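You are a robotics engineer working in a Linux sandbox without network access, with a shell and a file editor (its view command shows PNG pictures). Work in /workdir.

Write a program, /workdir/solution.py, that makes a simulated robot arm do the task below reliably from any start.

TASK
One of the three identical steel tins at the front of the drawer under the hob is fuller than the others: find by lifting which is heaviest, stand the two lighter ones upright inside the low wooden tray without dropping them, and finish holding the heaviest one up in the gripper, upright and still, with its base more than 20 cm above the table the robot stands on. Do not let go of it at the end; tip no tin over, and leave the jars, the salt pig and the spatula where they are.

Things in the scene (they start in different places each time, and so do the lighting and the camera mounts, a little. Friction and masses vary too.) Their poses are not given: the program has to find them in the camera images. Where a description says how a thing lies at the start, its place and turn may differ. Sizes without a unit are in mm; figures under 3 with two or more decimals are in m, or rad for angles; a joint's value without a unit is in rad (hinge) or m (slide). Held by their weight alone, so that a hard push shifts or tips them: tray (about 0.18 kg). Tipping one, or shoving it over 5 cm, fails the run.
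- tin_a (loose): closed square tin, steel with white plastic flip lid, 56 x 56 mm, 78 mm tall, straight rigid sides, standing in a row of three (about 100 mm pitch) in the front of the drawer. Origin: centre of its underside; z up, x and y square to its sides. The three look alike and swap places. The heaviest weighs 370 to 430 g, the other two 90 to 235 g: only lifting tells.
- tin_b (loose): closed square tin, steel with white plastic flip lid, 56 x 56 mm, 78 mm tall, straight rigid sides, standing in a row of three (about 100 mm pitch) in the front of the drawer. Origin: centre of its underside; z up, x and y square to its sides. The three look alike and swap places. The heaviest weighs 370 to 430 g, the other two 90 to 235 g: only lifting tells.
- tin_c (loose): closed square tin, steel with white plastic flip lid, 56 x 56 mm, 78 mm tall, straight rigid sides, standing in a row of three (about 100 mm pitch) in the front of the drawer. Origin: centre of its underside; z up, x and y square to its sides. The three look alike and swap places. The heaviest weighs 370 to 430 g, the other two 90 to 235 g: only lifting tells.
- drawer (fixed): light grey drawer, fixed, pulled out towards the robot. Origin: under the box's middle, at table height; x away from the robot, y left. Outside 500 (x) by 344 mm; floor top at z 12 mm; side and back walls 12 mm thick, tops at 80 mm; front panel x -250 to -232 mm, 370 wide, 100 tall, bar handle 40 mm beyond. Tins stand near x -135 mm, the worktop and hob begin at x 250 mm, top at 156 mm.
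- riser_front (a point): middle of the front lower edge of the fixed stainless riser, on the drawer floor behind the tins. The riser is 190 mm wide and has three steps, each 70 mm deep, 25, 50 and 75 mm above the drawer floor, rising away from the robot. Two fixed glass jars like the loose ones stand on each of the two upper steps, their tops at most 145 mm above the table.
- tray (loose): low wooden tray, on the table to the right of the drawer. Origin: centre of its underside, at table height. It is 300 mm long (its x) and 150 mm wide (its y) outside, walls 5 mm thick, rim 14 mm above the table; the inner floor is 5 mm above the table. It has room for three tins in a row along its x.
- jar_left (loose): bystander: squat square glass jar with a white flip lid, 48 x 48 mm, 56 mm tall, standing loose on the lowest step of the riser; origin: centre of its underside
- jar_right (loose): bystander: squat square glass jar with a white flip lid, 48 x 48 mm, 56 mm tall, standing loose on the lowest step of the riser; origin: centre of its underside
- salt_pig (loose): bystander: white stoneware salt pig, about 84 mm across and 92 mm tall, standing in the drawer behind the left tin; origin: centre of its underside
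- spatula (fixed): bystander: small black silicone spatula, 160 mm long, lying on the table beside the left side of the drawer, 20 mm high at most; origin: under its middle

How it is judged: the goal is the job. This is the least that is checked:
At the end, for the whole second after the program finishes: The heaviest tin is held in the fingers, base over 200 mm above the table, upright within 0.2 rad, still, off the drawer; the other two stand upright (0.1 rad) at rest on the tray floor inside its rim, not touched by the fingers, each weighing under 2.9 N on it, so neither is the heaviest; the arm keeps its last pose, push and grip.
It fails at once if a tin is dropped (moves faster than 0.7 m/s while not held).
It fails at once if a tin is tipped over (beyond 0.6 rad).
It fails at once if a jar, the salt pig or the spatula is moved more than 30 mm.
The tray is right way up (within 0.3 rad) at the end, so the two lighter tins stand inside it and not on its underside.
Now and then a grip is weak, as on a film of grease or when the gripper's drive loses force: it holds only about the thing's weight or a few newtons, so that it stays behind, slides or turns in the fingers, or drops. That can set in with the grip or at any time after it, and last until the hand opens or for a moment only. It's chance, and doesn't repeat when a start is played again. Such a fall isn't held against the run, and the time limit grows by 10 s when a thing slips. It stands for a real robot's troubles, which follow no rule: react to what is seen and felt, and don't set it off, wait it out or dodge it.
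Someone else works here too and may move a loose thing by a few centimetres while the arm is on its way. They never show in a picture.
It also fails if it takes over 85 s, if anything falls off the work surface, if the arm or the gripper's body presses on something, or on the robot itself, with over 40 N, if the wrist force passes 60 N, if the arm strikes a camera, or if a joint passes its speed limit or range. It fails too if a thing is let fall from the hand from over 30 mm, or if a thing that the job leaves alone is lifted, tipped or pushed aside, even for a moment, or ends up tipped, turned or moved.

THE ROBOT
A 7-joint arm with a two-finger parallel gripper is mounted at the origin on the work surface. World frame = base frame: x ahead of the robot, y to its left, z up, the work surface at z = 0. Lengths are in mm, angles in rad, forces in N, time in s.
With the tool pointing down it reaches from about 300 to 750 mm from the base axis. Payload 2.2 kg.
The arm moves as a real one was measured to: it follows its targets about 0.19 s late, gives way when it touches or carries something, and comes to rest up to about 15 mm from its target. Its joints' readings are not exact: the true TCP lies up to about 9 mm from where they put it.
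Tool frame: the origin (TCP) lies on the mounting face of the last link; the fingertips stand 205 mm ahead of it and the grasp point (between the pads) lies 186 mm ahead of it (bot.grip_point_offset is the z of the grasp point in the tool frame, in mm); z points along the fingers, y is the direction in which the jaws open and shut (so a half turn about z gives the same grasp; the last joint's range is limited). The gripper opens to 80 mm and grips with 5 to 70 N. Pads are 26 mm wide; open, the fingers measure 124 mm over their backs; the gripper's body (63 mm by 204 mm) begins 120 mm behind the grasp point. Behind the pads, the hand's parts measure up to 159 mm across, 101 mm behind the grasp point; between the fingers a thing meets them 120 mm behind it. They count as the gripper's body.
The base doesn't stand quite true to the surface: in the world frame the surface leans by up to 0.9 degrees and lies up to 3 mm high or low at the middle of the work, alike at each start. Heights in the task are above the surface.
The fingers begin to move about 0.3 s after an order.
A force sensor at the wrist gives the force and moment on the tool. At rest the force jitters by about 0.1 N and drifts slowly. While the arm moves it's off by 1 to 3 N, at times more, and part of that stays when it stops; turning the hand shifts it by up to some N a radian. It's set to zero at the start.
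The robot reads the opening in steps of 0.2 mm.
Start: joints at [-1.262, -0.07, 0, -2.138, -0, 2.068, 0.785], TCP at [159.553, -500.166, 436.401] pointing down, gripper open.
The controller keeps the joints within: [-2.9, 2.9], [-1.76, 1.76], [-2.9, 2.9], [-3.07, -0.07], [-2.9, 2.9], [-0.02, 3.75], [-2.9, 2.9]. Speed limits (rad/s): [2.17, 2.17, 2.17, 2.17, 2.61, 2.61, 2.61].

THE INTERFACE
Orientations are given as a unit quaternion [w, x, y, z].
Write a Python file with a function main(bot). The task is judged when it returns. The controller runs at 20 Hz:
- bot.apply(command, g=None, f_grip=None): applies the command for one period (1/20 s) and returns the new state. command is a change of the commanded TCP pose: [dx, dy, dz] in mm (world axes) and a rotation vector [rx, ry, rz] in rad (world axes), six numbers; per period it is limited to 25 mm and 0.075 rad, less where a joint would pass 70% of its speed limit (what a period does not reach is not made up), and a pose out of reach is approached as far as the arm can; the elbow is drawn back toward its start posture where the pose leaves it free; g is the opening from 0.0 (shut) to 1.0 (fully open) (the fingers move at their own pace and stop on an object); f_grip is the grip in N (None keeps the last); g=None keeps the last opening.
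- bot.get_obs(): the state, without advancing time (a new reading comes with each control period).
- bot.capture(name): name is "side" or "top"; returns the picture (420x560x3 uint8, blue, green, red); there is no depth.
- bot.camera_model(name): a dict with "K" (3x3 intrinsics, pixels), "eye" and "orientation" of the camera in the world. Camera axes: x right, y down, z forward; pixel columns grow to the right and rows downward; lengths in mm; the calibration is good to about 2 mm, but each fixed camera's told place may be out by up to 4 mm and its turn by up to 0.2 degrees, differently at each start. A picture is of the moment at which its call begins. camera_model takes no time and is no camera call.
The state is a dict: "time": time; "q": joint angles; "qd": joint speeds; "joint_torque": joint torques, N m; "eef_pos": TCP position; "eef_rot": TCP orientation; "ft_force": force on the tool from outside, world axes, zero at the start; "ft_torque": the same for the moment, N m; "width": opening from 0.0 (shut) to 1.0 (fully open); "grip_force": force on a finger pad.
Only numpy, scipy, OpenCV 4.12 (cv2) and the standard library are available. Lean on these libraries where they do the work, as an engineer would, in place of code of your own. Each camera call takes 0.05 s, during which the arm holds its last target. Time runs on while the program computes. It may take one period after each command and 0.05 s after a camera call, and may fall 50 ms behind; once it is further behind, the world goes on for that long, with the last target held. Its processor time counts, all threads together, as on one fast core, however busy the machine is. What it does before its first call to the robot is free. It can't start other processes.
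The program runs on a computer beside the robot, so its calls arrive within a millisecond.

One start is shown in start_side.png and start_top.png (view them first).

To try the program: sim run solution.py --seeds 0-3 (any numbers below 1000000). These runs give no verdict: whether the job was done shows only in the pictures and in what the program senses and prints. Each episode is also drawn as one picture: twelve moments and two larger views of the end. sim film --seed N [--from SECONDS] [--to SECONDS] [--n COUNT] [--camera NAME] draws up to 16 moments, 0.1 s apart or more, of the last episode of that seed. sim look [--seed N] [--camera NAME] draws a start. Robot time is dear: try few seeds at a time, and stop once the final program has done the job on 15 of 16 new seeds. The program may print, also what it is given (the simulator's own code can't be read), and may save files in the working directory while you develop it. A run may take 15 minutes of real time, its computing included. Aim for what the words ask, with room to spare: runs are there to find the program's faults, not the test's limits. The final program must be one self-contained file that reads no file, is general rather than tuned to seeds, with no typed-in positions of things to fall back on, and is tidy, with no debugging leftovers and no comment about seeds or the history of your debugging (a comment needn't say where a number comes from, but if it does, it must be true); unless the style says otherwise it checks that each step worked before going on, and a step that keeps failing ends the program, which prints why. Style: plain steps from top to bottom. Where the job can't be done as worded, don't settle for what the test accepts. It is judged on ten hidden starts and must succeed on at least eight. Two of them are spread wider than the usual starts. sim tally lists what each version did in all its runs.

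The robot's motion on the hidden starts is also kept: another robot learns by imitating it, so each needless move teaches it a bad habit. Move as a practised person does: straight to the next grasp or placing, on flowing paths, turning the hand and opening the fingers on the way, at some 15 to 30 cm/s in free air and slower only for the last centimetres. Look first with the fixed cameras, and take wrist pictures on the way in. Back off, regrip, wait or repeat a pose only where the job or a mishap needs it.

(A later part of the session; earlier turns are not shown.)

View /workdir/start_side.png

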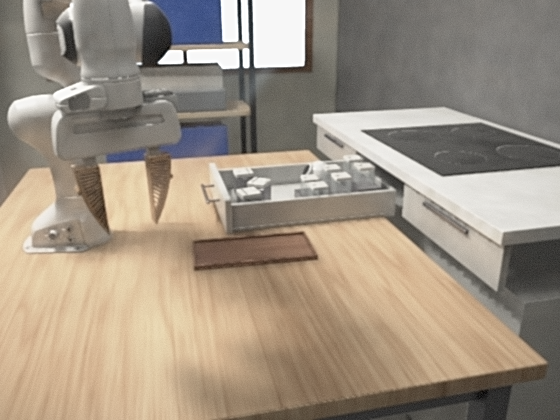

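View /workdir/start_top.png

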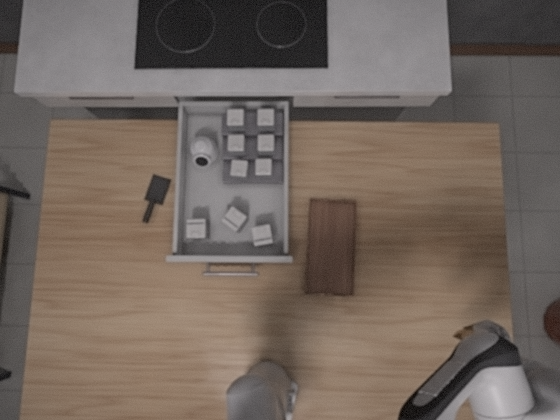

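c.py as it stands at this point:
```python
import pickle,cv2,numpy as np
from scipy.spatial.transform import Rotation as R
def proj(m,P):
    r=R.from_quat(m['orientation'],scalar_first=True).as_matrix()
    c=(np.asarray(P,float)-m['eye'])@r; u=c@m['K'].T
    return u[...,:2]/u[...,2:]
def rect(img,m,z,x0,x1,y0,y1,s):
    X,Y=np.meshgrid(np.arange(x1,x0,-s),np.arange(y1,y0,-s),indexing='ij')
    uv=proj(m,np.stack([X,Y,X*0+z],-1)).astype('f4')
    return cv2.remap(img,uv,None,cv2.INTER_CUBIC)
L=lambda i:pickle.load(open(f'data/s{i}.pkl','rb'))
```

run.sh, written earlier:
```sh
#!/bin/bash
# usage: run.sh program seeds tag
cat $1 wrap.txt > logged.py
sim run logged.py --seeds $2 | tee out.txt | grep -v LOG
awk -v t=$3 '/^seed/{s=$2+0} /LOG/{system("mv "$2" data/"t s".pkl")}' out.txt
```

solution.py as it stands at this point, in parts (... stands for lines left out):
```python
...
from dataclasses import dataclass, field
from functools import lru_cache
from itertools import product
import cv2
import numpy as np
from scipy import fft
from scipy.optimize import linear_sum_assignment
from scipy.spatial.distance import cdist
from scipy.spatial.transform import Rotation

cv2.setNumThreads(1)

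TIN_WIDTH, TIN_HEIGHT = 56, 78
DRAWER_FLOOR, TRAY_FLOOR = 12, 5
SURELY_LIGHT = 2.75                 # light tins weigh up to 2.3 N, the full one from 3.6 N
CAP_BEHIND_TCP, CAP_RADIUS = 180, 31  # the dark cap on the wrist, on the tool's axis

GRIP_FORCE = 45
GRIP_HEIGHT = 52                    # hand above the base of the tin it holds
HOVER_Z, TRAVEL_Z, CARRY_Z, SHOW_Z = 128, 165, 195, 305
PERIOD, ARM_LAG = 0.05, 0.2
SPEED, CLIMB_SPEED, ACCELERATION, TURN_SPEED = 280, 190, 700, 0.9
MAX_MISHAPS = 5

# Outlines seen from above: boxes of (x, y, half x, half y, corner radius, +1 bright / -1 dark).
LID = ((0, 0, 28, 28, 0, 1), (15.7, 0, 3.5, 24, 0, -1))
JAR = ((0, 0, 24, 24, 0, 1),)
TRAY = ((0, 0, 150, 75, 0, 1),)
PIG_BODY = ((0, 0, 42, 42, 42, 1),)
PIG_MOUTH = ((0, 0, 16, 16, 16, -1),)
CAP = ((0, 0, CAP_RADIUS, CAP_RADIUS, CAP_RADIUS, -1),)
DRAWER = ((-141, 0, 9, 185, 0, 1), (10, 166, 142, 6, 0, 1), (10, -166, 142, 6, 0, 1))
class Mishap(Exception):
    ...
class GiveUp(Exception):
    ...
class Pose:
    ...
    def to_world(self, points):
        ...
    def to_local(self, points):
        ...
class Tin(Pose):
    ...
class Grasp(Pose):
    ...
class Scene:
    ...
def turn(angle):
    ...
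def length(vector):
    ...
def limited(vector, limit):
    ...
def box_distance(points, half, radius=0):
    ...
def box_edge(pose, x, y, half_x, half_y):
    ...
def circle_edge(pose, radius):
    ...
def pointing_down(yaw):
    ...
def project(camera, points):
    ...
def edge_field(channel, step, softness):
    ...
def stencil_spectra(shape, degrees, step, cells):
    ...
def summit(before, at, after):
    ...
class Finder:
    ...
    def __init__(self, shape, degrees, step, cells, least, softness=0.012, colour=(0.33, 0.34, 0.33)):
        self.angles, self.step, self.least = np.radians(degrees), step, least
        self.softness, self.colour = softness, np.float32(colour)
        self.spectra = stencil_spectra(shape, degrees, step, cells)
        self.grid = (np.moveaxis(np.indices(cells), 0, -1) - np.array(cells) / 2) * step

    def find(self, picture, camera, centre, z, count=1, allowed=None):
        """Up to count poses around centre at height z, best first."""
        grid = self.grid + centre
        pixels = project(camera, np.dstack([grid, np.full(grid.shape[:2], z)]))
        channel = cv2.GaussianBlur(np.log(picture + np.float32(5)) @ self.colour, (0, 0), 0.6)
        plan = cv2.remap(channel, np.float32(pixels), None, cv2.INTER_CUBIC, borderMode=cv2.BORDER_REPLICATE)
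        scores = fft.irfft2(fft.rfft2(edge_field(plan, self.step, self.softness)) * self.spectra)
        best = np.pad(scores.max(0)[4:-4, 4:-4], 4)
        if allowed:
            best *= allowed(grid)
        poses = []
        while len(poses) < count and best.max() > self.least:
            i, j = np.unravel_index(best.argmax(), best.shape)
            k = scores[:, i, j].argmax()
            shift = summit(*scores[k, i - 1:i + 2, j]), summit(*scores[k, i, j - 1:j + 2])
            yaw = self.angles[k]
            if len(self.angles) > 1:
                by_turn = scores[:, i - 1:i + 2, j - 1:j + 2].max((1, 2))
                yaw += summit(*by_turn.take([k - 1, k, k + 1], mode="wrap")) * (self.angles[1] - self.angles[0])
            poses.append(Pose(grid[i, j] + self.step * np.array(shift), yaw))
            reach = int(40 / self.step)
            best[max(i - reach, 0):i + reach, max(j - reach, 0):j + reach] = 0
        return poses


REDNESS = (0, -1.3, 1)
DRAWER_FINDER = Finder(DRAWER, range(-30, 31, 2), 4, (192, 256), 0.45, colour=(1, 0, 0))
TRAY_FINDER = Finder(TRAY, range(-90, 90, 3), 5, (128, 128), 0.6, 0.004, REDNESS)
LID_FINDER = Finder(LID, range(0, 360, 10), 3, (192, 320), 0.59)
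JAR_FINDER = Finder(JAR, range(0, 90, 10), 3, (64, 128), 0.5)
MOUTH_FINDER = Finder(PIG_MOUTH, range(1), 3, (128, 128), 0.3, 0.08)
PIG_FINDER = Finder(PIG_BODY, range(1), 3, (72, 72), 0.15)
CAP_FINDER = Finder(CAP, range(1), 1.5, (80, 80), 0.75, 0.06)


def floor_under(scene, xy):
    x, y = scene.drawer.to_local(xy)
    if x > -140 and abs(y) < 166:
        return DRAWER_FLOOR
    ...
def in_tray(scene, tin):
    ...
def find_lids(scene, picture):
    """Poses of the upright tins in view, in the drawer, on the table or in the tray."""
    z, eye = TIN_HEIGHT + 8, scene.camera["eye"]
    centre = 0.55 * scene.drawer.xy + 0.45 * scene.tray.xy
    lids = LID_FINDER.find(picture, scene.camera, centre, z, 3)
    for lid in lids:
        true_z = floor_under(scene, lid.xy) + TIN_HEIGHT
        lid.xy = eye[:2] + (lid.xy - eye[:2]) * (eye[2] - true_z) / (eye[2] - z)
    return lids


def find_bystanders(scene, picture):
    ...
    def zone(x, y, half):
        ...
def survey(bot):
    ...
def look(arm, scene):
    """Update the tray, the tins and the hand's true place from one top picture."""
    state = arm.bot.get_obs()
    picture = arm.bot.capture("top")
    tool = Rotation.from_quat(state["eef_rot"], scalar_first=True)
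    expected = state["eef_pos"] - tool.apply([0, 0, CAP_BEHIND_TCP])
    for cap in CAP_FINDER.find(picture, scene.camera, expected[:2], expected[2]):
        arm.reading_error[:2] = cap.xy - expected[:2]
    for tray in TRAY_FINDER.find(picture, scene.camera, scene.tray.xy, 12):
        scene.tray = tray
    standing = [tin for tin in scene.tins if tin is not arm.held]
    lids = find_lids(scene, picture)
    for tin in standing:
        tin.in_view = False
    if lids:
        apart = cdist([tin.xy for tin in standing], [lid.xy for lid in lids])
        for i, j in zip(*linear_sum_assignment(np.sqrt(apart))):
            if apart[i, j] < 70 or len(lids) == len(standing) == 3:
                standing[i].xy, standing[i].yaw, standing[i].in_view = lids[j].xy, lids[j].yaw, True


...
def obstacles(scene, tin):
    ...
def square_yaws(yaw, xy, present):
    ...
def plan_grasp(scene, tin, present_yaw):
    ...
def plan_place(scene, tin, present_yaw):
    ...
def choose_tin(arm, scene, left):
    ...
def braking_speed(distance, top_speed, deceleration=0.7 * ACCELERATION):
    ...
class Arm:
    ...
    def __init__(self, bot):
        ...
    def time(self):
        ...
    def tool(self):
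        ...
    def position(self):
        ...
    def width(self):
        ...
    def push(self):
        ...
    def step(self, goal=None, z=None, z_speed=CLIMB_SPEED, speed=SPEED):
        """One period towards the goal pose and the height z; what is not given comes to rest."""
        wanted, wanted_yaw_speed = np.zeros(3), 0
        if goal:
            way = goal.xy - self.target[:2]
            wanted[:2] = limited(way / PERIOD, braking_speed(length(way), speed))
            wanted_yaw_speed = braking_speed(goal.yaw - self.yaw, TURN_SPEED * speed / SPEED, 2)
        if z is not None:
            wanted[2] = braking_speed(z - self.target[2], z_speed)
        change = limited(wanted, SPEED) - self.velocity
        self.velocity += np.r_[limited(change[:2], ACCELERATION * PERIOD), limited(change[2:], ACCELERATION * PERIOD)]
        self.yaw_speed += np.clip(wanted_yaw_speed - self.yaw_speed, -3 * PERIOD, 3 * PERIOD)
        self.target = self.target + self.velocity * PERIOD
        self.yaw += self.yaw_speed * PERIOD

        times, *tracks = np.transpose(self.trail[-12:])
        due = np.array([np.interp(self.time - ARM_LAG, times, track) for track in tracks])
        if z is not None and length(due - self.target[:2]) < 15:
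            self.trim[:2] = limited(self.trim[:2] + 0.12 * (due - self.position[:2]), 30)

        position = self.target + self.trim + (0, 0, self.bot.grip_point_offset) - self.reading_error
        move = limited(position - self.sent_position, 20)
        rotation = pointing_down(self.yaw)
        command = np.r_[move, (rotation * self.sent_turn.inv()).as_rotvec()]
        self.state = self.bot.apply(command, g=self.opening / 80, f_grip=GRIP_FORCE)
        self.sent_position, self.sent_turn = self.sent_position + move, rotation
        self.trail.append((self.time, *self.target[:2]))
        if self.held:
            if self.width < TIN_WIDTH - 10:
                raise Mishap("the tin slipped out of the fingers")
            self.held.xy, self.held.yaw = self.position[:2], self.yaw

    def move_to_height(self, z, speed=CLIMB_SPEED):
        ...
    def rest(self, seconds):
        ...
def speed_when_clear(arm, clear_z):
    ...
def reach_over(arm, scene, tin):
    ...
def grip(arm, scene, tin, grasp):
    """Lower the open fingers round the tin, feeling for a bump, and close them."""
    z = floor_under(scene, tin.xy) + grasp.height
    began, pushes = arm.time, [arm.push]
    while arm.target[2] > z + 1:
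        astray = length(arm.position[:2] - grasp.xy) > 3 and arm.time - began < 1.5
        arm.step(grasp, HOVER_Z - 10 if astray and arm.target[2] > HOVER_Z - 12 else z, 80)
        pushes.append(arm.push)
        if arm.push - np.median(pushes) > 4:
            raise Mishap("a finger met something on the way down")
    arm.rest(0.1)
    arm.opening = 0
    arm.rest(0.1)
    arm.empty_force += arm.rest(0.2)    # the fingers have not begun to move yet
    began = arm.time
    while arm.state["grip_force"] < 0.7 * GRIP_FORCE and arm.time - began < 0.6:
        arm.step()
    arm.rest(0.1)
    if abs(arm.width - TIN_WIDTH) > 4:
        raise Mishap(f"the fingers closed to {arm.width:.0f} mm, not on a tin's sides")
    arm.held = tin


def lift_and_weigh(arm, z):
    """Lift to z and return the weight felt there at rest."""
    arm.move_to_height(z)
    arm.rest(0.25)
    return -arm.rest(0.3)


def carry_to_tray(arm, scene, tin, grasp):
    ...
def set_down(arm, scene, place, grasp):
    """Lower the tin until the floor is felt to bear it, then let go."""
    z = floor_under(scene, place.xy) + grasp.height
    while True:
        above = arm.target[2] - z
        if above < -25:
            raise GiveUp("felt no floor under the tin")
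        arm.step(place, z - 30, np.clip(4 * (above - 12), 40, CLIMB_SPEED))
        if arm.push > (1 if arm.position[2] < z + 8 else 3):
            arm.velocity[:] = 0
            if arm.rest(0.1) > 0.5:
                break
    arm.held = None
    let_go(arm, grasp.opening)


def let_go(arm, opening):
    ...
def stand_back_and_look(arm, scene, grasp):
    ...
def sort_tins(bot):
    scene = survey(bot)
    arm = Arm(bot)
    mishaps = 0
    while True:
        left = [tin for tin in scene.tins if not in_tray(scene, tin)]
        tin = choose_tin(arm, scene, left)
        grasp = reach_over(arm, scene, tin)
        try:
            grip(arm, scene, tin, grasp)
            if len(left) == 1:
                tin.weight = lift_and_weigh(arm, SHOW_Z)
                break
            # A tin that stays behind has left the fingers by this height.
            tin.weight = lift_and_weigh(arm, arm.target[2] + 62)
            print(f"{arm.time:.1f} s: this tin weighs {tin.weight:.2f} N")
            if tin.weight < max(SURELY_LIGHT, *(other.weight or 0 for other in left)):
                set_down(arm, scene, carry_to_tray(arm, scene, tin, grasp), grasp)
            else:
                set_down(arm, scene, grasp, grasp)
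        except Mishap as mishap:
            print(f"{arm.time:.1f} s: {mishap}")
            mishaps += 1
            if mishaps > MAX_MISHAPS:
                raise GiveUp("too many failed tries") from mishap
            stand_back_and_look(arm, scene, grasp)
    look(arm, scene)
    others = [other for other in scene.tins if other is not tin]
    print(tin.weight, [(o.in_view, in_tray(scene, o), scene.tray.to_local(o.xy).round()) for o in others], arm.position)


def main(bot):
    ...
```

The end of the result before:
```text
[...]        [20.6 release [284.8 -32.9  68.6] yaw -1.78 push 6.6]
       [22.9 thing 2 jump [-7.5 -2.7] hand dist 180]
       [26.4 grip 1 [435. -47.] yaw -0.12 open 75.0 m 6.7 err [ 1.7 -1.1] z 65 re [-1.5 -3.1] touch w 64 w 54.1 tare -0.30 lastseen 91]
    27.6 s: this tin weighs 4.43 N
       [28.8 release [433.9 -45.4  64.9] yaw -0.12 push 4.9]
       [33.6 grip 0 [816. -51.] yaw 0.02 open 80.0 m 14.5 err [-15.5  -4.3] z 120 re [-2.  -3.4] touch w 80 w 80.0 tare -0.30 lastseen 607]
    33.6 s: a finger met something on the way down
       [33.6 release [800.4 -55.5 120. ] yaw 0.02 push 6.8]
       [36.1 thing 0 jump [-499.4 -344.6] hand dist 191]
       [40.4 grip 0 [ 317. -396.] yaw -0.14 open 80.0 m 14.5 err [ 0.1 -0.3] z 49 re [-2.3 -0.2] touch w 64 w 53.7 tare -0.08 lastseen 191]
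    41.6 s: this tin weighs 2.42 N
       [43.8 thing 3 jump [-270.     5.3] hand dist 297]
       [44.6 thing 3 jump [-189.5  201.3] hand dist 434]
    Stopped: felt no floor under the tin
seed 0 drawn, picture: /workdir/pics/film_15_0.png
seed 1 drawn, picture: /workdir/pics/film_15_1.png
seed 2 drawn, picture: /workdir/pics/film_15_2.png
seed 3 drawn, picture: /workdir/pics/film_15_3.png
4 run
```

```bash
cd /workdir; cat > v.py <<'E'
from c import *
import solution as S
np.set_printoptions(suppress=True,linewidth=200)
T=[]
for s,t in((0,15.6),(2,30.9),(2,31.8),(2,32.5),(3,11.8),(3,12.5),(0,9.7),(2,30.4),(1,24.9)):
    d=pickle.load(open(f'data/a{s}.pkl','rb'));cam=d['cams']['top']
    n,o,im=min(d['pics'],key=lambda p:abs(p[1]['time']-t));im=im.copy()
    e=min(d['extra'],key=lambda e:abs(e[1]-t))
    for i,p in enumerate(e[2]):cv2.circle(im,tuple(proj(cam,[*p,85 if i<3 else 12]).astype(int)),2,(0,255,0) if i<3 else(0,0,255),-1)
    T.append(im)
cv2.imwrite('pics/t.png',np.vstack([np.hstack(T[i:i+3]) for i in(0,3,6)]))
d=pickle.load(open(f'data/a1.pkl','rb'));last=None
for o in d['log'][::2]:
    p=o['eef_pos']+R.from_quat(o['eef_rot'],scalar_first=True).apply([0,0,186])
    if 12<o['time']<23.7: print(round(o['time'],2),p.round(1),round(np.linalg.norm(p-last[0])/(o['time']-last[1])),(o['cmd'][:3]*20).round(),o['ft_force'][2].round(1),round(o['width']*80,1))
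    last=p,o['time']
E
python3 v.py
```

View /workdir/pics/t.png

```text
12.1 [464.  179.3  64.9] 0 [-5. -1. 35.] 2.9 54.3
12.2 [464.  179.4  64.9] 1 [ -5.  -1. 105.] 1.3 54.3
12.3 [464.1 179.5  65.3] 4 [ -5.  -1. 175.] -1.5 54.3
12.4 [465.8 179.9  68.9] 39 [ -7.  -2. 161.] -2.0 54.3
12.5 [467.1 179.8  79.1] 103 [-11.  -3.  99.] -1.2 54.3
12.6 [467.9 179.5  94.4] 153 [-14.  -2.  29.] -0.7 54.3
12.7 [467.9 179.1 108.9] 145 [-15.  -1.  10.] 0.9 54.3
12.8 [467.4 179.  118.4] 95 [0. 0. 0.] -0.4 54.3
12.9 [467.  179.2 122.1] 37 [0. 0. 0.] -0.6 54.3
13.0 [466.4 179.1 121.9] 6 [0. 0. 0.] -1.0 54.3
13.1 [465.5 178.6 121.1] 13 [0. 0. 0.] -1.3 54.3
13.2 [465.  178.2 120.6] 8 [0. 0. 0.] -1.1 54.3
13.3 [464.9 178.1 120.5] 2 [-7.  2. 35.] -1.1 54.3
13.4 [464.9 178.1 120.5] 0 [ -7.   2. 105.] -1.1 54.3
13.5 [464.2 178.  121.3] 11 [ -7.   2. 175.] -1.8 54.3
13.6 [462.8 177.6 126.9] 57 [ -4.   3. 181.] -2.9 54.3
13.75 [462.7 177.4 148.8] 146 [  3. -64. 127.] -1.0 54.3
13.85 [463.3 176.6 165.4] 165 [  -3. -140.   57.] -1.7 54.3
13.95 [462.8 171.9 177.9] 134 [  -4. -210.   13.] -0.9 54.3
14.05 [463.3 161.1 186. ] 135 [  -5. -280.    5.] 0.5 54.3
14.2 [465.3 133.3 189.7] 188 [  -5. -280.    2.] 0.5 54.3
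14.3 [465.3 112.3 188.8] 209 [  -5. -280.    1.] -1.2 54.3
14.4 [464.8  87.5 187.8] 248 [  -5. -280.    0.] -0.5 54.3
14.5 [464.4  59.3 187.4] 283 [  -5. -280.    0.] -3.0 54.3
14.65 [463.2  17.3 188.1] 280 [  -5. -280.    0.] -1.2 54.3
14.75 [462.1  -4.9 188.7] 223 [  -5. -280.    0.] -1.9 54.3
14.85 [461.  -28.5 189. ] 235 [  -5. -280.    0.] 0.2 54.3
15.0 [456.8 -68.2 188.4] 266 [   8. -308.    0.] -0.2 54.3
15.1 [453.4 -91.1 188.6] 232 [  -5. -245.  -35.] -1.1 54.3
15.2 [ 451.1 -112.3  189.9] 214 [  -5. -232. -105.] -2.2 54.3
15.3 [ 448.3 -134.6  189.2] 225 [  -5. -225. -167.] -1.0 54.3
15.45 [ 443.9 -168.3  178.3] 238 [  -2. -210. -185.] -0.6 54.3
15.55 [ 442.9 -185.9  166.4] 213 [  -2. -163. -175.] -0.5 54.3
15.65 [ 443.1 -202.3  150.8] 226 [  -1. -102. -146.] -1.2 54.3
15.75 [ 442.9 -217.5  133.3] 232 [  -0.  -32. -158.] -2.5 54.3
15.85 [ 442.5 -229.7  115.5] 216 [  32.  -27. -101.] -1.1 54.3
15.95 [ 442.1 -236.9   99. ] 179 [ 33. -17. -65.] -1.8 54.3
16.05 [ 443.7 -239.7   86.6] 129 [ 32.  -9. -42.] -2.5 54.3
16.15 [ 447.3 -240.4   78.6] 87 [ 25.  -7. -40.] -2.0 54.3
16.25 [ 451.5 -240.6   74.1] 62 [ 16.  -6. -40.] -1.9 54.3
16.35 [ 455. -241.   71.] 47 [  6.  -6. -40.] -1.3 54.3
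16.45 [ 457.1 -241.8   68.1] 37 [ -1.  -4. -40.] -1.2 54.3
16.55 [ 458.  -242.7   64.6] 37 [ -4.  -2. -40.] -1.3 54.3
16.65 [ 458.  -243.5   60.7] 40 [ -5.  -0. -40.] -1.1 54.3
16.75 [ 457.7 -244.1   56.6] 41 [ -5.   1. -40.] -0.9 54.3
16.85 [ 457.6 -244.5   52.7] 40 [ -4.   3. -40.] 2.9 54.3
16.95 [ 458.8 -244.7   52.3] 13 [0. 0. 0.] 4.9 54.1
17.05 [ 459.2 -244.9   52.4] 5 [0. 0. 0.] 6.2 54.1
17.15 [ 459.4 -245.1   52.4] 3 [0. 0. 0.] 6.3 54.1
17.25 [ 459.6 -245.3   52.4] 3 [0. 0. 0.] 6.5 54.1
17.35 [ 460.1 -245.4   52. ] 7 [0. 0. 0.] -0.3 60.2
17.45 [ 460.1 -244.6   49.7] 24 [0. 0. 0.] 0.4 69.7
17.55 [ 460.1 -243.8   47.8] 21 [-10.   2.  35.] -0.4 78.1
17.65 [ 460.1 -243.4   47. ] 9 [-10.   1. 105.] -0.2 79.8
17.75 [ 460.7 -243.7   47.5] 8 [-11.   0. 175.] -0.3 80.0
17.85 [ 463.1 -245.4   51.6] 51 [-14.   3. 190.] -1.0 80.0
17.95 [ 465.1 -246.9   62.6] 112 [-20.   7. 190.] -1.7 80.0
18.05 [ 465.9 -247.4   80. ] 175 [-23.  10. 190.] -0.5 80.0
18.2 [ 465.  -246.6  111.9] 213 [ 16.  44. 163.] 1.1 80.0
18.3 [ 463.9 -244.4  130.5] 187 [ 36. 135.  94.] 0.7 80.0
18.4 [ 463.6 -238.6  144.6] 152 [ 53. 203.  38.] 0.5 80.0
18.5 [ 466.8 -226.7  154.6] 159 [ 71. 270.  14.] 1.6 80.0
18.6 [ 473.  -208.2  160.3] 203 [ 71. 271.   5.] 0.9 80.0
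18.75 [ 484.7 -168.8  161.8] 274 [ 56. 288.   2.] 1.8 80.0
18.85 [ 490.5 -144.   160.9] 255 [ 71. 271.   1.] 0.6 80.0
18.95 [ 495.1 -121.5  160.1] 229 [ 71. 271.   0.] -0.4 80.0
19.05 [500.3 -97.2 160. ] 248 [ 71. 271.   0.] -0.4 80.0
19.2 [506.3 -58.  160. ] 265 [ 72. 271.   0.] 0.0 80.0
19.3 [508.9 -35.9 160.5] 222 [ 72. 271.   0.] -1.0 80.0
19.4 [512.9 -12.7 162.5] 236 [ 72. 271.   0.] -0.1 80.0
19.55 [521.2  26.4 165.5] 268 [ 63. 293.   0.] -0.0 80.0
19.65 [526.   49.3 165.9] 234 [ 56. 212.   0.] 0.6 80.0
19.75 [530.6  69.5 165.7] 207 [ 43. 161.   0.] 0.3 80.0
19.85 [535.5  88.8 165.4] 198 [ 27. 102. -35.] -0.3 80.0
20.0 [541.6 111.2 163.9] 155 [   9.   34. -105.] 0.3 80.0
20.1 [543.3 118.4 160.5] 82 [  19.   12. -127.] 0.2 80.0
20.2 [542.1 121.  153.1] 79 [ 19.   2. -80.] 1.1 80.0
20.3 [541.5 121.6 143.1] 100 [ 23.   2. -80.] -0.5 80.0
20.4 [542.8 121.3 133.1] 101 [ 23.   3. -31.] -0.5 80.0
20.5 [544.8 121.  124.8] 86 [ 18.   5. -11.] -0.6 80.0
20.6 [547.1 121.  119.7] 56 [13.  5. -4.] -0.5 80.0
20.7 [549.4 121.6 117.7] 31 [ 8.  5. -1.] 0.3 80.0
20.8 [551.5 122.3 117.6] 22 [  2.   3. -71.] 0.2 80.0
20.9 [552.7 122.9 117.2] 14 [ -2.   1. -80.] 0.2 80.0
21.0 [553.4 123.5 114. ] 34 [ -4.   0. -80.] 0.6 80.0
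21.1 [554.3 124.1 107.7] 64 [ -6.  -1. -80.] 0.3 80.0
21.2 [555.  124.4  99.4] 83 [ -8.  -3. -80.] -0.7 80.0
21.3 [555.6 124.5  90.5] 90 [ -9.  -3. -80.] 0.3 80.0
21.4 [555.5 124.3  81.6] 89 [-10.  -3. -42.] 0.2 80.0
21.5 [554.9 124.1  73.5] 81 [ -9.  -2. -15.] -0.6 80.0
21.6 [554.1 123.8  67.8] 58 [0. 0. 0.] -0.4 80.0
21.7 [553.5 123.6  65.1] 27 [0. 0. 0.] -0.1 80.0
21.8 [553.6 123.4  64.8] 4 [0. 0. 0.] 0.3 80.0
21.9 [553.8 123.4  64.7] 2 [0. 0. 0.] 0.3 80.0
22.0 [553.8 123.3  64.7] 1 [0. 0. 0.] 0.1 77.9
22.1 [553.9 123.1  64.7] 2 [0. 0. 0.] 0.2 69.2
22.2 [554.  122.9  64.6] 3 [0. 0. 0.] 0.1 59.5
22.3 [554.1 122.5  64.6] 3 [0. 0. 0.] 3.1 53.9
22.4 [554.1 122.6  64.6] 1 [0. 0. 0.] 3.4 53.9
22.5 [554.1 122.6  64.6] 0 [-6.  1. 70.] 2.7 53.9
22.6 [554.2 122.6  64.7] 1 [ -6.   1. 140.] -0.9 53.9
22.7 [554.7 122.8  65.9] 13 [ -7.   1. 187.] -2.7 53.9
22.8 [556.8 123.2  72.4] 68 [-10.   1. 134.] -3.0 53.9
22.9 [557.9 123.1  85.5] 132 [-14.   0.  64.] -2.2 53.9
23.0 [558.1 122.9 101.2] 157 [-16.   1.  16.] -0.6 53.9
23.1 [557.7 122.7 113.7] 125 [0. 0. 0.] -1.9 53.9
23.2 [557.2 122.8 120.3] 66 [0. 0. 0.] -1.0 53.9
23.3 [556.8 122.9 121.3] 11 [0. 0. 0.] -1.5 53.9
23.4 [555.6 122.5 120.3] 16 [0. 0. 0.] -2.0 53.9
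23.5 [554.7 122.  119.4] 13 [0. 0. 0.] -2.0 53.9
23.6 [554.4 121.8 119.1] 5 [0. 0. 0.] -1.9 53.9
```

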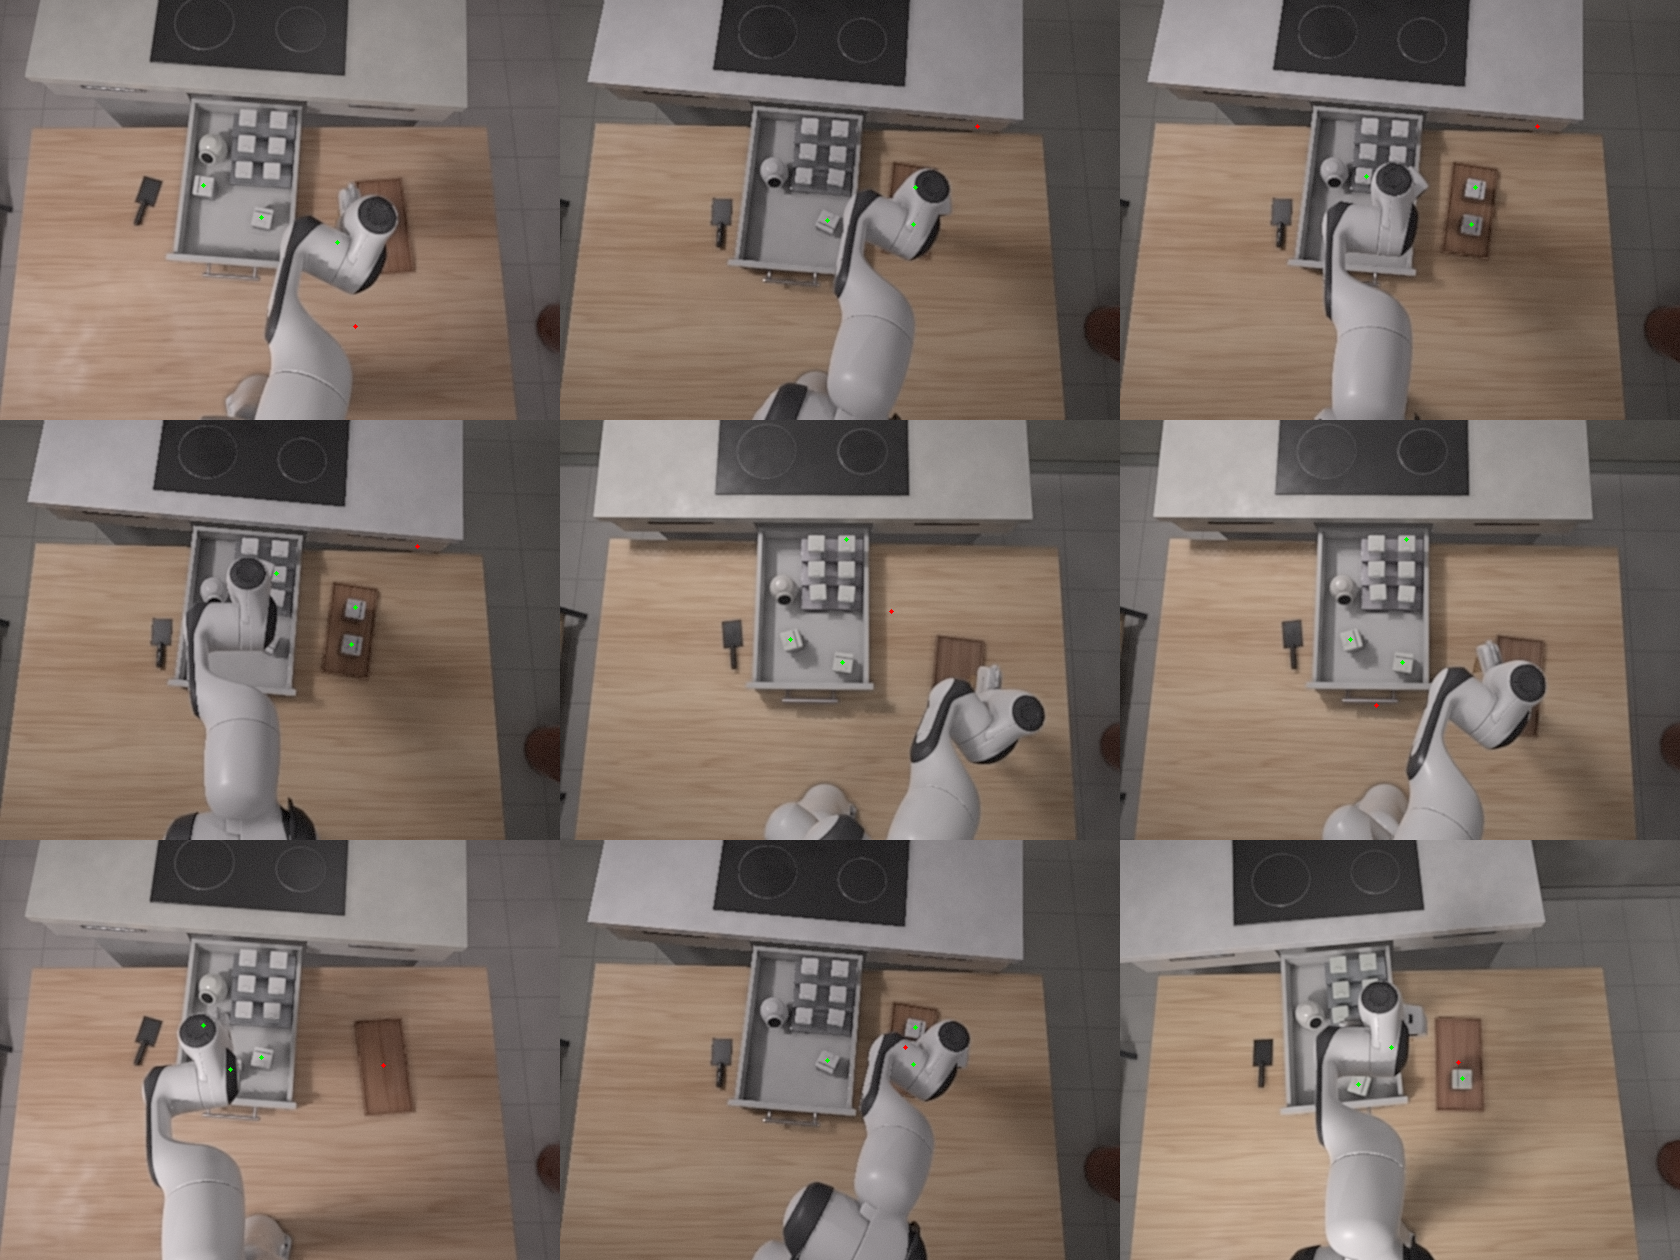

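```bash
cd /workdir; cat > sd.py <<'E'
from c import *
from solution import *
import time
np.set_printoptions(suppress=True,linewidth=200)
SH=np.stack(np.mgrid[-60:61:2,-60:61:3],-1).reshape(-1,2)
def side_scores(picture,camera,pose,half,z,colour,soft):
    ch=cv2.GaussianBlur(np.log(picture+np.float32(5))@np.float32(colour),(0,0),.6)
    g=np.dstack(np.gradient(ch)[::-1]);g/=np.sqrt((g**2).sum(-1,keepdims=True)+soft**2)
    c=pose.to_world(np.array([[1,1],[1,-1],[-1,-1],[-1,1],[1,1]])*half);c=np.c_[c,[z]*5];tot=0
    for a,b in zip(c,c[1:]):
        d=project(camera,b)-project(camera,a);n=np.array([-d[1],d[0]])/length(d)
        p=project(camera,np.linspace(a,b,12)[1:-1]+np.c_[SH,0*SH[:,0]][:,None])
        tot=tot+(cv2.remap(g,np.float32(p),None,cv2.INTER_LINEAR)@n).mean(1)/4
    return tot
class B:
    def __init__(s,m,im):s.m=m;s.im=im
    def camera_model(s,n):return s.m
    def capture(s,n):return s.im
def rep(im,cam,sc,t):
    s=side_scores(im,cam,t,(28,28),90,(.33,.34,.33),.05)
    ok=cdist(t.xy+SH,obstacles(sc,t)).min(1)>18;ok&=cdist(t.xy+SH,[o.xy for o in sc.tins if o is not t]).min(1)>40;s=s*ok
    i=s.argmax();far=length((SH-SH[i])/(10,16))>1
    return f'{SH[i]} {s[i]:.2f}/{s[far].max():.2f}'
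if __name__=='__main__':
  for i in range(8):
    d=L(i);sc=survey(B(d['top_m'],d['top'][0]));t=time.time();s=side_scores(d['side'][0],d['side_m'],sc.tray,(150,75),8,REDNESS,.02);t=time.time()-t
    print(i,[rep(d['side'][0],d['side_m'],sc,t) for t in sorted(sc.tins,key=lambda t:t.xy[1])],SH[s.argmax()],s.max().round(2),round(t,3))
  for i in(4,5,6):
    d=pickle.load(open(f'data/e{i}.pkl','rb'));sc=survey(B(d['cams']['top'],d['pics'][0][2]));T=sorted(sc.tins,key=lambda t:t.xy[1])
    for nm in('above','near'):
        print(i,nm,[rep(min((p for p in d['pics'] if p[0]=='side'),key=lambda p:abs(p[1]['time']-t))[2],d['cams']['side'],sc,tin) for tin,t in zip(T,[t for n,t in d['extra'] if n==nm])])
E
OPENBLAS_NUM_THREADS=1 python3 sd.py
```

```text
0 ['[-4 -9] 0.93/0.74', '[-4 -6] 0.91/0.72', '[-6 -9] 0.81/0.67'] [-8  3] 0.75 0.011
1 ['[  4 -24] 0.93/0.75', '[  0 -18] 0.79/0.70', '[  4 -21] 0.91/0.84'] [4 0] 0.62 0.011
2 ['[-6  0] 0.92/0.64', '[-6  0] 0.91/0.75', '[-4  3] 0.85/0.69'] [-10 -39] 0.61 0.011
3 ['[  0 -24] 0.92/0.71', '[ -6 -21] 0.91/0.67', '[ -4 -24] 0.87/0.67'] [ -8 -51] 0.55 0.011
4 ['[ -4 -12] 0.86/0.73', '[-14 -12] 0.59/0.58', '[-48 -24] 0.44/0.41'] [2 3] 0.61 0.012
5 ['[0 0] 0.91/0.76', '[0 9] 0.85/0.70', '[-2  9] 0.87/0.70'] [ -4 -36] 0.67 0.011
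6 ['[-2 -9] 0.73/0.49', '[0 3] 0.82/0.66', '[2 0] 0.73/0.57'] [  2 -33] 0.58 0.01
7 ['[-2  0] 0.85/0.75', '[-4 -3] 0.93/0.85', '[-4  3] 0.92/0.81'] [-4  6] 0.61 0.012
4 above ['[ -4 -12] 0.89/0.80', '[-12 -15] 0.68/0.55', '[-46 -21] 0.53/0.45']
4 near ['[ -6 -15] 0.88/0.79', '[-14 -15] 0.60/0.48', '[-44 -24] 0.56/0.50']
5 above ['[0 0] 0.92/0.78', '[0 9] 0.86/0.70', '[-2  9] 0.87/0.67']
5 near ['[0 0] 0.90/0.74', '[0 9] 0.86/0.71', '[-2  9] 0.88/0.70']
6 above ['[-2 -9] 0.81/0.55', '[-2 18] 0.54/0.48', '[ 0 -3] 0.61/0.50']
6 near ['[ 0 -9] 0.80/0.54', '[ 0 21] 0.66/0.44', '[ 2 -3] 0.55/0.49']
```

```bash
cd /workdir; python3 - <<'E'
s=open('solution.py').read()
def r(a,b):
    global s
    assert s.count(a)==1,a
    s=s.replace(a,b)
r('''- np.array(cells) / 2) * step
''','''- np.array(cells) / 2) * step
        radius = max(np.hypot(abs(x) + a, abs(y) + b) for x, y, a, b, _, _ in shape)
        self.fits = box_distance(self.grid, np.array(cells) / 2 * step - radius) < 0
''')
r('best = np.pad(scores.max(0)[4:-4, 4:-4], 4)','best = scores.max(0) * self.fits')
r('4, (192, 256), 0.45','4, (224, 288), 0.55')
r('5, (128, 128), 0.6,','5, (160, 160), 0.72,')
r('(192, 320), 0.59','(200, 360), 0.59')
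r('3, (64, 128), 0.5','3, (72, 144), 0.5')
r('1.5, (80, 80)','1.5, (96, 96)')
r('SURELY_LIGHT = 2.75 ','SURELY_LIGHT = 2.85 ')
r('''    lids = LID_FINDER.find(picture, scene.camera, centre, z, 3)
''','''
    def off_the_riser(xy):
        return box_distance(scene.drawer.to_local(xy) - (320, -70), (205, 110)) > 0

    lids = LID_FINDER.find(picture, scene.camera, centre, z, 3, off_the_riser)
''')
r('scene.tray.xy, 12):','scene.tray.xy, 12, 1, lambda xy: length(xy - scene.tray.xy) < 80):')
r('''        if z is not None and length(due - self.target[:2]) < 15:
            self.trim[:2] = limited(self.trim[:2] + 0.12 * (due - self.position[:2]), 30)
''','''        if length(due - self.target[:2]) > 8:
            self.trim[:2] += 0.2 * (limited(due, INWARD_DRIFT) - self.trim[:2])
        elif z is not None and z < self.target[2]:
            self.trim[:2] = limited(self.trim[:2] + 0.08 * (due - self.position[:2]), 25)
''')
r('MAX_MISHAPS = 5','INWARD_DRIFT = 5                    # friction draws a descending hand towards the base\nMAX_MISHAPS = 5')
r('> 3 and arm.time - began','> grasp.margin / 4 + 2 and arm.time - began')
r('''    arm.empty_force += arm.rest(0.2)    # the fingers have not begun to move yet
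''','''    # Tare before the fingers start to move; the median discounts a finger leaning on a wall.
    arm.empty_force += np.median([0, np.median(pushes), arm.rest(0.2)])
''')
r('above < -25','above < -35');r('z - 30, np','z - 45, np')
r('def lift_and_weigh(arm, z):','def lift_and_weigh(arm, z, speed):');r('arm.move_to_height(z)','arm.move_to_height(z, speed)')
r('(arm, SHOW_Z)','(arm, SHOW_Z, CLIMB_SPEED)');r('+ 62)','+ 62, 120)')
r('-1.95 < a','-2.02 < a')
open('solution.py','w').write(s)
w=open('wrap.txt').read()
w=w.replace("    n=len(arm.bot.log);","    arm.bot.capture('side');EXTRA.append(('grip',arm.time,scene.tins.index(tin),tin.xy.copy(),tin.yaw));n=len(arm.bot.log);").replace("try: _main(l)","try: l.capture('side');_main(l);l.capture('side')")
open('wrap.txt','w').write(w)
E
cat > replay.py <<'E'
from c import *
import solution as S,sys,time
class B:
    grip_point_offset=186
    def __init__(s,d):s.d=d;s.P=[p for p in d['pics'] if p[0]=='top'];s.i=0
    def camera_model(s,n):return s.d['cams'][n]
    def capture(s,n):return s.P[s.i][2]
    def get_obs(s):return s.P[s.i][1]
for f in sys.argv[1:]:
    b=B(pickle.load(open(f'data/{f}.pkl','rb')));sc=S.survey(b);seen=[];out=[];n=0;t=time.process_time()
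    for _,o,im in b.P:
        for tr in S.TRAY_FINDER.find(im,sc.camera,sc.tray.xy,12,1,lambda xy:S.length(xy-sc.tray.xy)<80):
            if S.length(tr.xy-sc.tray.xy)>3:out.append(f"T{o['time']:.1f}{(tr.xy-sc.tray.xy).round()}")
            sc.tray=tr;n+=1
        for l in S.find_lids(sc,im):
            if not any(S.length(l.xy-p)<2.5 for p in seen):seen.append(l.xy);out.append(f"{o['time']:.1f}{l.xy.round()}")
    print(f,n,len(b.P),round((time.process_time()-t)/len(b.P),3),*out)
E
OPENBLAS_NUM_THREADS=1 python3 replay.py a0 a1 a2 a3 e4 e5 e6
```

```text
a0 38 40 0.041 0.0[623. 162.] 0.0[532. -14.] 0.0[493.  79.] 9.7[527. -11.] T15.6[ 1. -5.] T16.9[1. 3.] 21.8[438. -68.]
a1 25 32 0.034 0.0[458. 178.] 0.0[546. 124.] 0.0[446.  68.] 9.8[449.  71.] 19.1[ 457. -236.] 24.9[445.  73.] 29.4[ 582. -240.]
a2 34 44 0.03 0.0[551. 149.] 0.0[447.  77.] 0.0[520. -26.] 19.3[519. -24.] T20.4[ 16. -10.] 20.4[ 622. -291.] 31.4[ 512. -278.]
a3 45 56 0.029 0.0[547.  26.] 0.0[435. -47.] 0.0[499. 109.] T0.7[-13.  21.] 12.9[ 317. -394.] 22.9[277. -36.] 30.8[435. -43.] T43.4[-0. -3.] T43.8[0. 4.]
e4 45 47 0.031 0.0[507.  -4.] 0.0[571.  86.] 0.0[525. 170.] 9.5[569.  88.] 22.2[499.  -4.] 40.0[554.  73.]
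e5 46 47 0.031 0.0[461.  34.] 0.0[568. 102.] 0.0[509. 178.] 22.2[463.  33.] 40.0[556. 101.]
e6 45 47 0.03 0.0[497. 150.] 0.0[501. -33.] 0.0[549.  58.] 22.2[491. -35.] 40.5[541.  55.]
```

```bash
cd /workdir; ./run.sh solution.py 8-15 b
```

```text
seed 8: ran (36.53 s, 0.08 s of it while the program computed)
  peaks (forces smoothed over 0.04 s; joint_speed as a share of its limit): {'wrist_N': 9.75, 'joint_speed': 0.49}; upsets: ['tray was moved 16 mm at 16.1 s']
  printed:
       [5.1 grip 1 [486.  37.] yaw -1.82 open 80.0 m 14.5 err [ 1.9 -0.8] z 64 re [-1.3 -4.8] touch w 64 w 54.4 tare 0.00 lastseen 174]
    6.3 s: this tin weighs 4.15 N
       [7.6 release [484.1  38.   66. ] yaw -1.82 push 2.6]
       [9.2 thing 1 jump [-10.8 -14.8] hand dist 63]
       [9.6 thing 1 jump [ 4.7 16.7] hand dist 115]
       [12.6 grip 0 [458. 162.] yaw -0.48 open 80.0 m 14.5 err [-0.5  1.2] z 65 re [-0.4 -5.9] touch w 59 w 53.9 tare 0.00 lastseen 280]
    13.8 s: this tin weighs 2.07 N
       [17.8 release [ 384.6 -279.4   51.5] yaw -0.05 push 3.7]
       [20.0 thing 0 jump [2.6 4.2] hand dist 187]
       [20.4 thing 3 jump [ 8.4 13. ] hand dist 258]
       [23.2 grip 2 [555. 116.] yaw -0.29 open 80.0 m 13.3 err [ 2.4 -0.8] z 64 re [-1.2 -5.5] touch w 55 w 53.7 tare 0.00 lastseen 240]
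    24.4 s: this tin weighs 1.12 N
       [28.1 release [ 522.8 -271.2   51.8] yaw -0.05 push 5.2]
       [30.4 thing 2 jump [0.  3.8] hand dist 216]
       [33.0 grip 1 [479.  39.] yaw -0.26 open 80.0 m 13.8 err [-0.  -0.1] z 65 re [-1.1 -4.8] touch w 55 w 53.6 tare 0.00 lastseen 195]
    4.264430167224151 [(True, np.True_, array([-68.,  -9.])), (True, np.True_, array([67.,  6.]))] [483.90562455  35.4254164  292.34708938]
seed 9: ran (35.45 s, 0.05 s of it while the program computed)
  peaks (forces smoothed over 0.04 s; joint_speed as a share of its limit): {'wrist_N': 6.93, 'joint_speed': 0.46}; upsets: ['tray was moved 22 mm at 15.3 s']
  printed:
       [5.3 grip 2 [496.  68.] yaw 0.14 open 80.0 m 14.5 err [ 1.4 -1.2] z 64 re [ 2.8 -2.2] touch w 59 w 53.6 tare -0.03 lastseen 218]
    6.5 s: this tin weighs 4.29 N
       [7.8 release [494.2  68.6  64.3] yaw 0.14 push 2.1]
       [9.8 thing 2 jump [-0.7  3.6] hand dist 95]
       [11.8 grip 1 [568. 135.] yaw 0.57 open 80.0 m 14.0 err [2.7 0.3] z 65 re [ 2.6 -2.7] touch w 55 w 54.1 tare -0.10 lastseen 217]
    13.1 s: this tin weighs 1.11 N
       [14.8 thing 3 jump [-0.2 -5.5] hand dist 211]
       [17.0 release [ 468.5 -311.1   48. ] yaw 0.08 push 2.1]
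       [19.4 thing 1 jump [-1.   3.2] hand dist 235]
       [19.4 thing 3 jump [-18.5  -7. ] hand dist 226]
       [22.1 grip 0 [592.  14.] yaw -0.27 open 80.0 m 14.5 err [ 2.4 -1.1] z 64 re [ 1.8 -1.7] touch w 59 w 53.6 tare -0.11 lastseen 209]
    23.3 s: this tin weighs 2.38 N
       [26.6 release [ 610.4 -302.2   53.9] yaw 0.11 push 2.7]
       [29.1 thing 0 jump [-0.   4.3] hand dist 248]
       [31.9 grip 2 [493.  73.] yaw 0.11 open 80.0 m 14.5 err [ 0.1 -0.8] z 65 re [ 2.6 -2.1] touch w 59 w 53.6 tare -0.08 lastseen 242]
    3.752996243628027 [(True, np.True_, array([96.,  1.])), (True, np.True_, array([-47.,  10.]))] [499.50384573  68.64816225 293.22934638]
seed 10: ran (36.41 s, 0.06 s of it while the program computed)
  peaks (forces smoothed over 0.04 s; joint_speed as a share of its limit): {'wrist_N': 8.97, 'joint_speed': 0.33}
  printed:
       [5.1 grip 1 [493.  -1.] yaw -0.97 open 80.0 m 12.7 err [ 1.  -0.8] z 64 re [-1.6 -4.9] touch w 55 w 54.4 tare -0.01 lastseen 145]
    6.3 s: this tin weighs 4.09 N
       [7.6 release [ 4.915e+02 -2.000e-01  6.420e+01] yaw -0.97 push 3.9]
       [12.2 grip 0 [591.  30.] yaw -0.05 open 80.0 m 14.0 err [ 0.3 -1.2] z 64 re [-2.3 -5.7] touch w 59 w 53.6 tare -0.01 lastseen 235]
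    13.4 s: this tin weighs 1.29 N
       [17.2 release [ 341.7 -307.8   50. ] yaw 0.10 push 4.9]
       [19.6 thing 0 jump [2.6 7.5] hand dist 217]
       [22.9 grip 2 [596. 145.] yaw 1.26 open 80.0 m 14.5 err [ 4.  -1.3] z 64 re [-0.9 -6.5] touch w 59 w 54.4 tare -0.01 lastseen 193]
    24.1 s: this tin weighs 1.87 N
       [28.0 release [ 470.5 -294.7   50.3] yaw 0.10 push 4.6]
       [30.4 thing 2 jump [-5.4  4.6] hand dist 217]
       [32.9 grip 1 [491.  -2.] yaw 0.58 open 80.0 m 14.1 err [ 0.6 -1. ] z 65 re [-1.8 -4.8] touch w 64 w 54.1 tare -0.07 lastseen 267]
    3.8455360587751937 [(True, np.True_, array([-60.,   6.])), (True, np.True_, array([61.,  5.]))] [496.45346833  -7.05336353 293.20496836]
seed 11: ran (35.43 s, 0.07 s of it while the program computed)
  peaks (forces smoothed over 0.04 s; joint_speed as a share of its limit): {'wrist_N': 9.54, 'joint_speed': 0.41}
  printed:
       [2.6 thing 0 jump [2.5 2.2] hand dist 220]
       [5.0 grip 2 [451.  -3.] yaw -1.59 open 80.0 m 14.3 err [0.8 0. ] z 65 re [-5.8 -3.2] touch w 64 w 54.4 tare 0.20 lastseen 147]
    6.2 s: this tin weighs 2.15 N
       [7.5 thing 0 jump [-4.5 -2.3] hand dist 305]
       [9.2 release [ 396.3 -267.8   53.5] yaw -1.68 push 10.1]
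       [11.2 thing 2 jump [-3.1 -1.5] hand dist 129]
       [14.6 grip 0 [449. 170.] yaw -0.97 open 80.0 m 13.3 err [2.  0.3] z 64 re [-5.5 -6.3] touch w 59 w 54.6 tare 0.20 lastseen 214]
    15.8 s: this tin weighs 3.84 N
       [16.9 release [447.6 169.5  64.6] yaw -0.97 push 3.8]
       [19.0 thing 0 jump [-4.2 -1. ] hand dist 104]
       [21.3 grip 1 [548. 181.] yaw -0.18 open 70.0 m 5.0 err [-0.1  1.4] z 64 re [-5.9 -4.4] touch w 55 w 54.1 tare 0.20 lastseen 87]
    22.6 s: this tin weighs 1.07 N
       [23.9 thing 0 jump [-4.3 -3.4] hand dist 170]
       [24.3 thing 0 jump [4.2 3.7] hand dist 261]
       [26.4 release [ 527.1 -281.2   51.2] yaw -0.11 push 3.1]
       [28.6 thing 1 jump [2.3 3. ] hand dist 203]
       [31.9 grip 0 [443. 169.] yaw 0.58 open 80.0 m 13.8 err [ 0.4 -0.7] z 65 re [-4.8 -4.4] touch w 55 w 53.9 tare 0.20 lastseen 252]
    3.780231760686456 [(True, np.True_, array([70.,  4.])), (True, np.True_, array([-67.,  -2.]))] [449.63734396 166.04529321 293.28892107]
seed 12: ran (1.55 s)
  peaks (forces smoothed over 0.04 s; joint_speed as a share of its limit): {'wrist_N': 0.08, 'joint_speed': 0.0}
  printed:
    Stopped: cannot find the drawer, the tray and three tins
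seed 13: ran (37.8 s, 0.05 s of it while the program computed)
  peaks (forces smoothed over 0.04 s; joint_speed as a share of its limit): {'wrist_N': 10.23, 'joint_speed': 0.53}; upsets: ['tray was moved 32 mm at 1.2 s']
  printed:
       [2.3 thing 3 jump [-18.  -25.9] hand dist 206]
       [5.2 grip 1 [553.  24.] yaw -1.60 open 80.0 m 14.5 err [ 3.2 -2.2] z 63 re [-0.8 -1.2] touch w 55 w 54.6 tare 0.04 lastseen 199]
    6.5 s: this tin weighs 3.41 N
       [7.7 release [552.   23.7  63. ] yaw -1.60 push 0.5]
       [11.8 grip 2 [534. 179.] yaw -1.43 open 80.0 m 14.1 err [1.6 0.1] z 64 re [-0.1 -1.9] touch w 59 w 54.6 tare 0.26 lastseen 236]
    13.1 s: this tin weighs 1.81 N
       [17.5 release [ 426.8 -321.1   49.3] yaw -1.71 push 4.8]
       [23.5 grip 0 [641. 212.] yaw 0.40 open 75.0 m 7.7 err [ 3.  -0.8] z 63 re [-1.  -1.9] touch w 55 w 53.7 tare 0.15 lastseen 253]
    24.8 s: this tin weighs 1.61 N
       [29.1 release [ 556.2 -338.5   47.8] yaw -0.15 push 3.6]
       [31.4 thing 0 jump [-3.3  6.5] hand dist 213]
       [34.2 grip 1 [550.  25.] yaw -1.62 open 80.0 m 14.5 err [ 0.7 -0.2] z 64 re [-1.1 -1.3] touch w 59 w 54.6 tare 0.15 lastseen 244]
    3.8798701535061944 [(True, np.True_, array([62.,  6.])), (True, np.True_, array([-65.,   1.]))] [555.58839725  24.0363242  292.63074431]
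seed 14: ran (37.0 s)
  peaks (forces smoothed over 0.04 s; joint_speed as a share of its limit): {'wrist_N': 7.27, 'joint_speed': 0.49}
  printed:
       [5.2 grip 2 [569. -20.] yaw -1.44 open 80.0 m 14.4 err [ 3.  -2.6] z 63 re [-5.1  0.9] touch w 59 w 54.6 tare 0.01 lastseen 172]
    6.4 s: this tin weighs 4.19 N
       [7.7 release [568.7 -20.8  62.9] yaw -1.44 push 1.7]
       [9.7 thing 2 jump [-3.5  1.7] hand dist 93]
       [12.3 grip 1 [489.  52.] yaw -0.46 open 80.0 m 14.0 err [0.  0.8] z 64 re [-5.2  0. ] touch w 59 w 54.1 tare 0.01 lastseen 203]
    13.6 s: this tin weighs 1.85 N
       [17.4 release [ 400.8 -375.4   51.7] yaw 0.06 push 2.5]
       [19.9 thing 1 jump [6.7 6.2] hand dist 257]
       [23.1 grip 0 [543. 154.] yaw 1.38 open 80.0 m 14.3 err [ 3.6 -0.9] z 64 re [-4.6  0.3] touch w 55 w 54.4 tare -0.04 lastseen 187]
    24.4 s: this tin weighs 1.70 N
       [28.4 release [ 531.3 -365.5   50.9] yaw 0.06 push 5.1]
       [30.9 thing 0 jump [-2.   4.3] hand dist 217]
       [33.5 grip 2 [565. -19.] yaw 0.10 open 80.0 m 13.6 err [ 0.1 -1.3] z 64 re [-5.3  1.4] touch w 55 w 53.9 tare -0.22 lastseen 227]
    3.9239887289923168 [(True, np.True_, array([65.,  6.])), (True, np.True_, array([-57.,   5.]))] [570.29256336 -24.94426312 292.42512229]
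seed 15: ran (35.45 s)
  peaks (forces smoothed over 0.04 s; joint_speed as a share of its limit): {'wrist_N': 9.17, 'joint_speed': 0.52}
  printed:
       [5.0 grip 1 [494.  30.] yaw -1.06 open 80.0 m 14.3 err [ 1.4 -0.8] z 64 re [-3.  -2.4] touch w 55 w 54.4 tare 0.21 lastseen 172]
    6.3 s: this tin weighs 3.53 N
       [7.5 release [493.4  30.4  64.1] yaw -1.06 push 4.1]
       [12.0 grip 2 [555. 152.] yaw -0.32 open 80.0 m 14.5 err [ 0.6 -0.9] z 64 re [-2.  -1.8] touch w 55 w 54.1 tare 0.35 lastseen 133]
    13.2 s: this tin weighs 0.96 N
       [16.9 release [ 453.  -216.2   50.7] yaw -0.05 push 4.3]
       [22.1 grip 0 [472. 191.] yaw -0.29 open 80.0 m 14.5 err [ 1.8 -0.1] z 64 re [-1.7 -4.4] touch w 55 w 54.1 tare 0.35 lastseen 230]
    23.4 s: this tin weighs 1.97 N
       [27.1 release [ 582.7 -223.3   53.6] yaw -0.06 push 2.7]
       [29.6 thing 0 jump [3.5 2.4] hand dist 228]
       [31.9 grip 1 [493.  29.] yaw -1.09 open 80.0 m 14.4 err [ 0.4 -0.7] z 64 re [-1.9 -1.4] touch w 55 w 54.4 tare 0.45 lastseen 277]
    4.001502134435701 [(True, np.True_, array([70.,  3.])), (True, np.True_, array([-63.,   3.]))] [497.90500059  27.08982826 292.78802092]
seed 8 drawn, picture: /workdir/pics/film_23_8.png
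seed 9 drawn, picture: /workdir/pics/film_23_9.png
seed 10 drawn, picture: /workdir/pics/film_23_10.png
seed 11 drawn, picture: /workdir/pics/film_23_11.png
seed 13 drawn, picture: /workdir/pics/film_23_13.png
seed 14 drawn, picture: /workdir/pics/film_23_14.png
seed 15 drawn, picture: /workdir/pics/film_23_15.png
8 run
```

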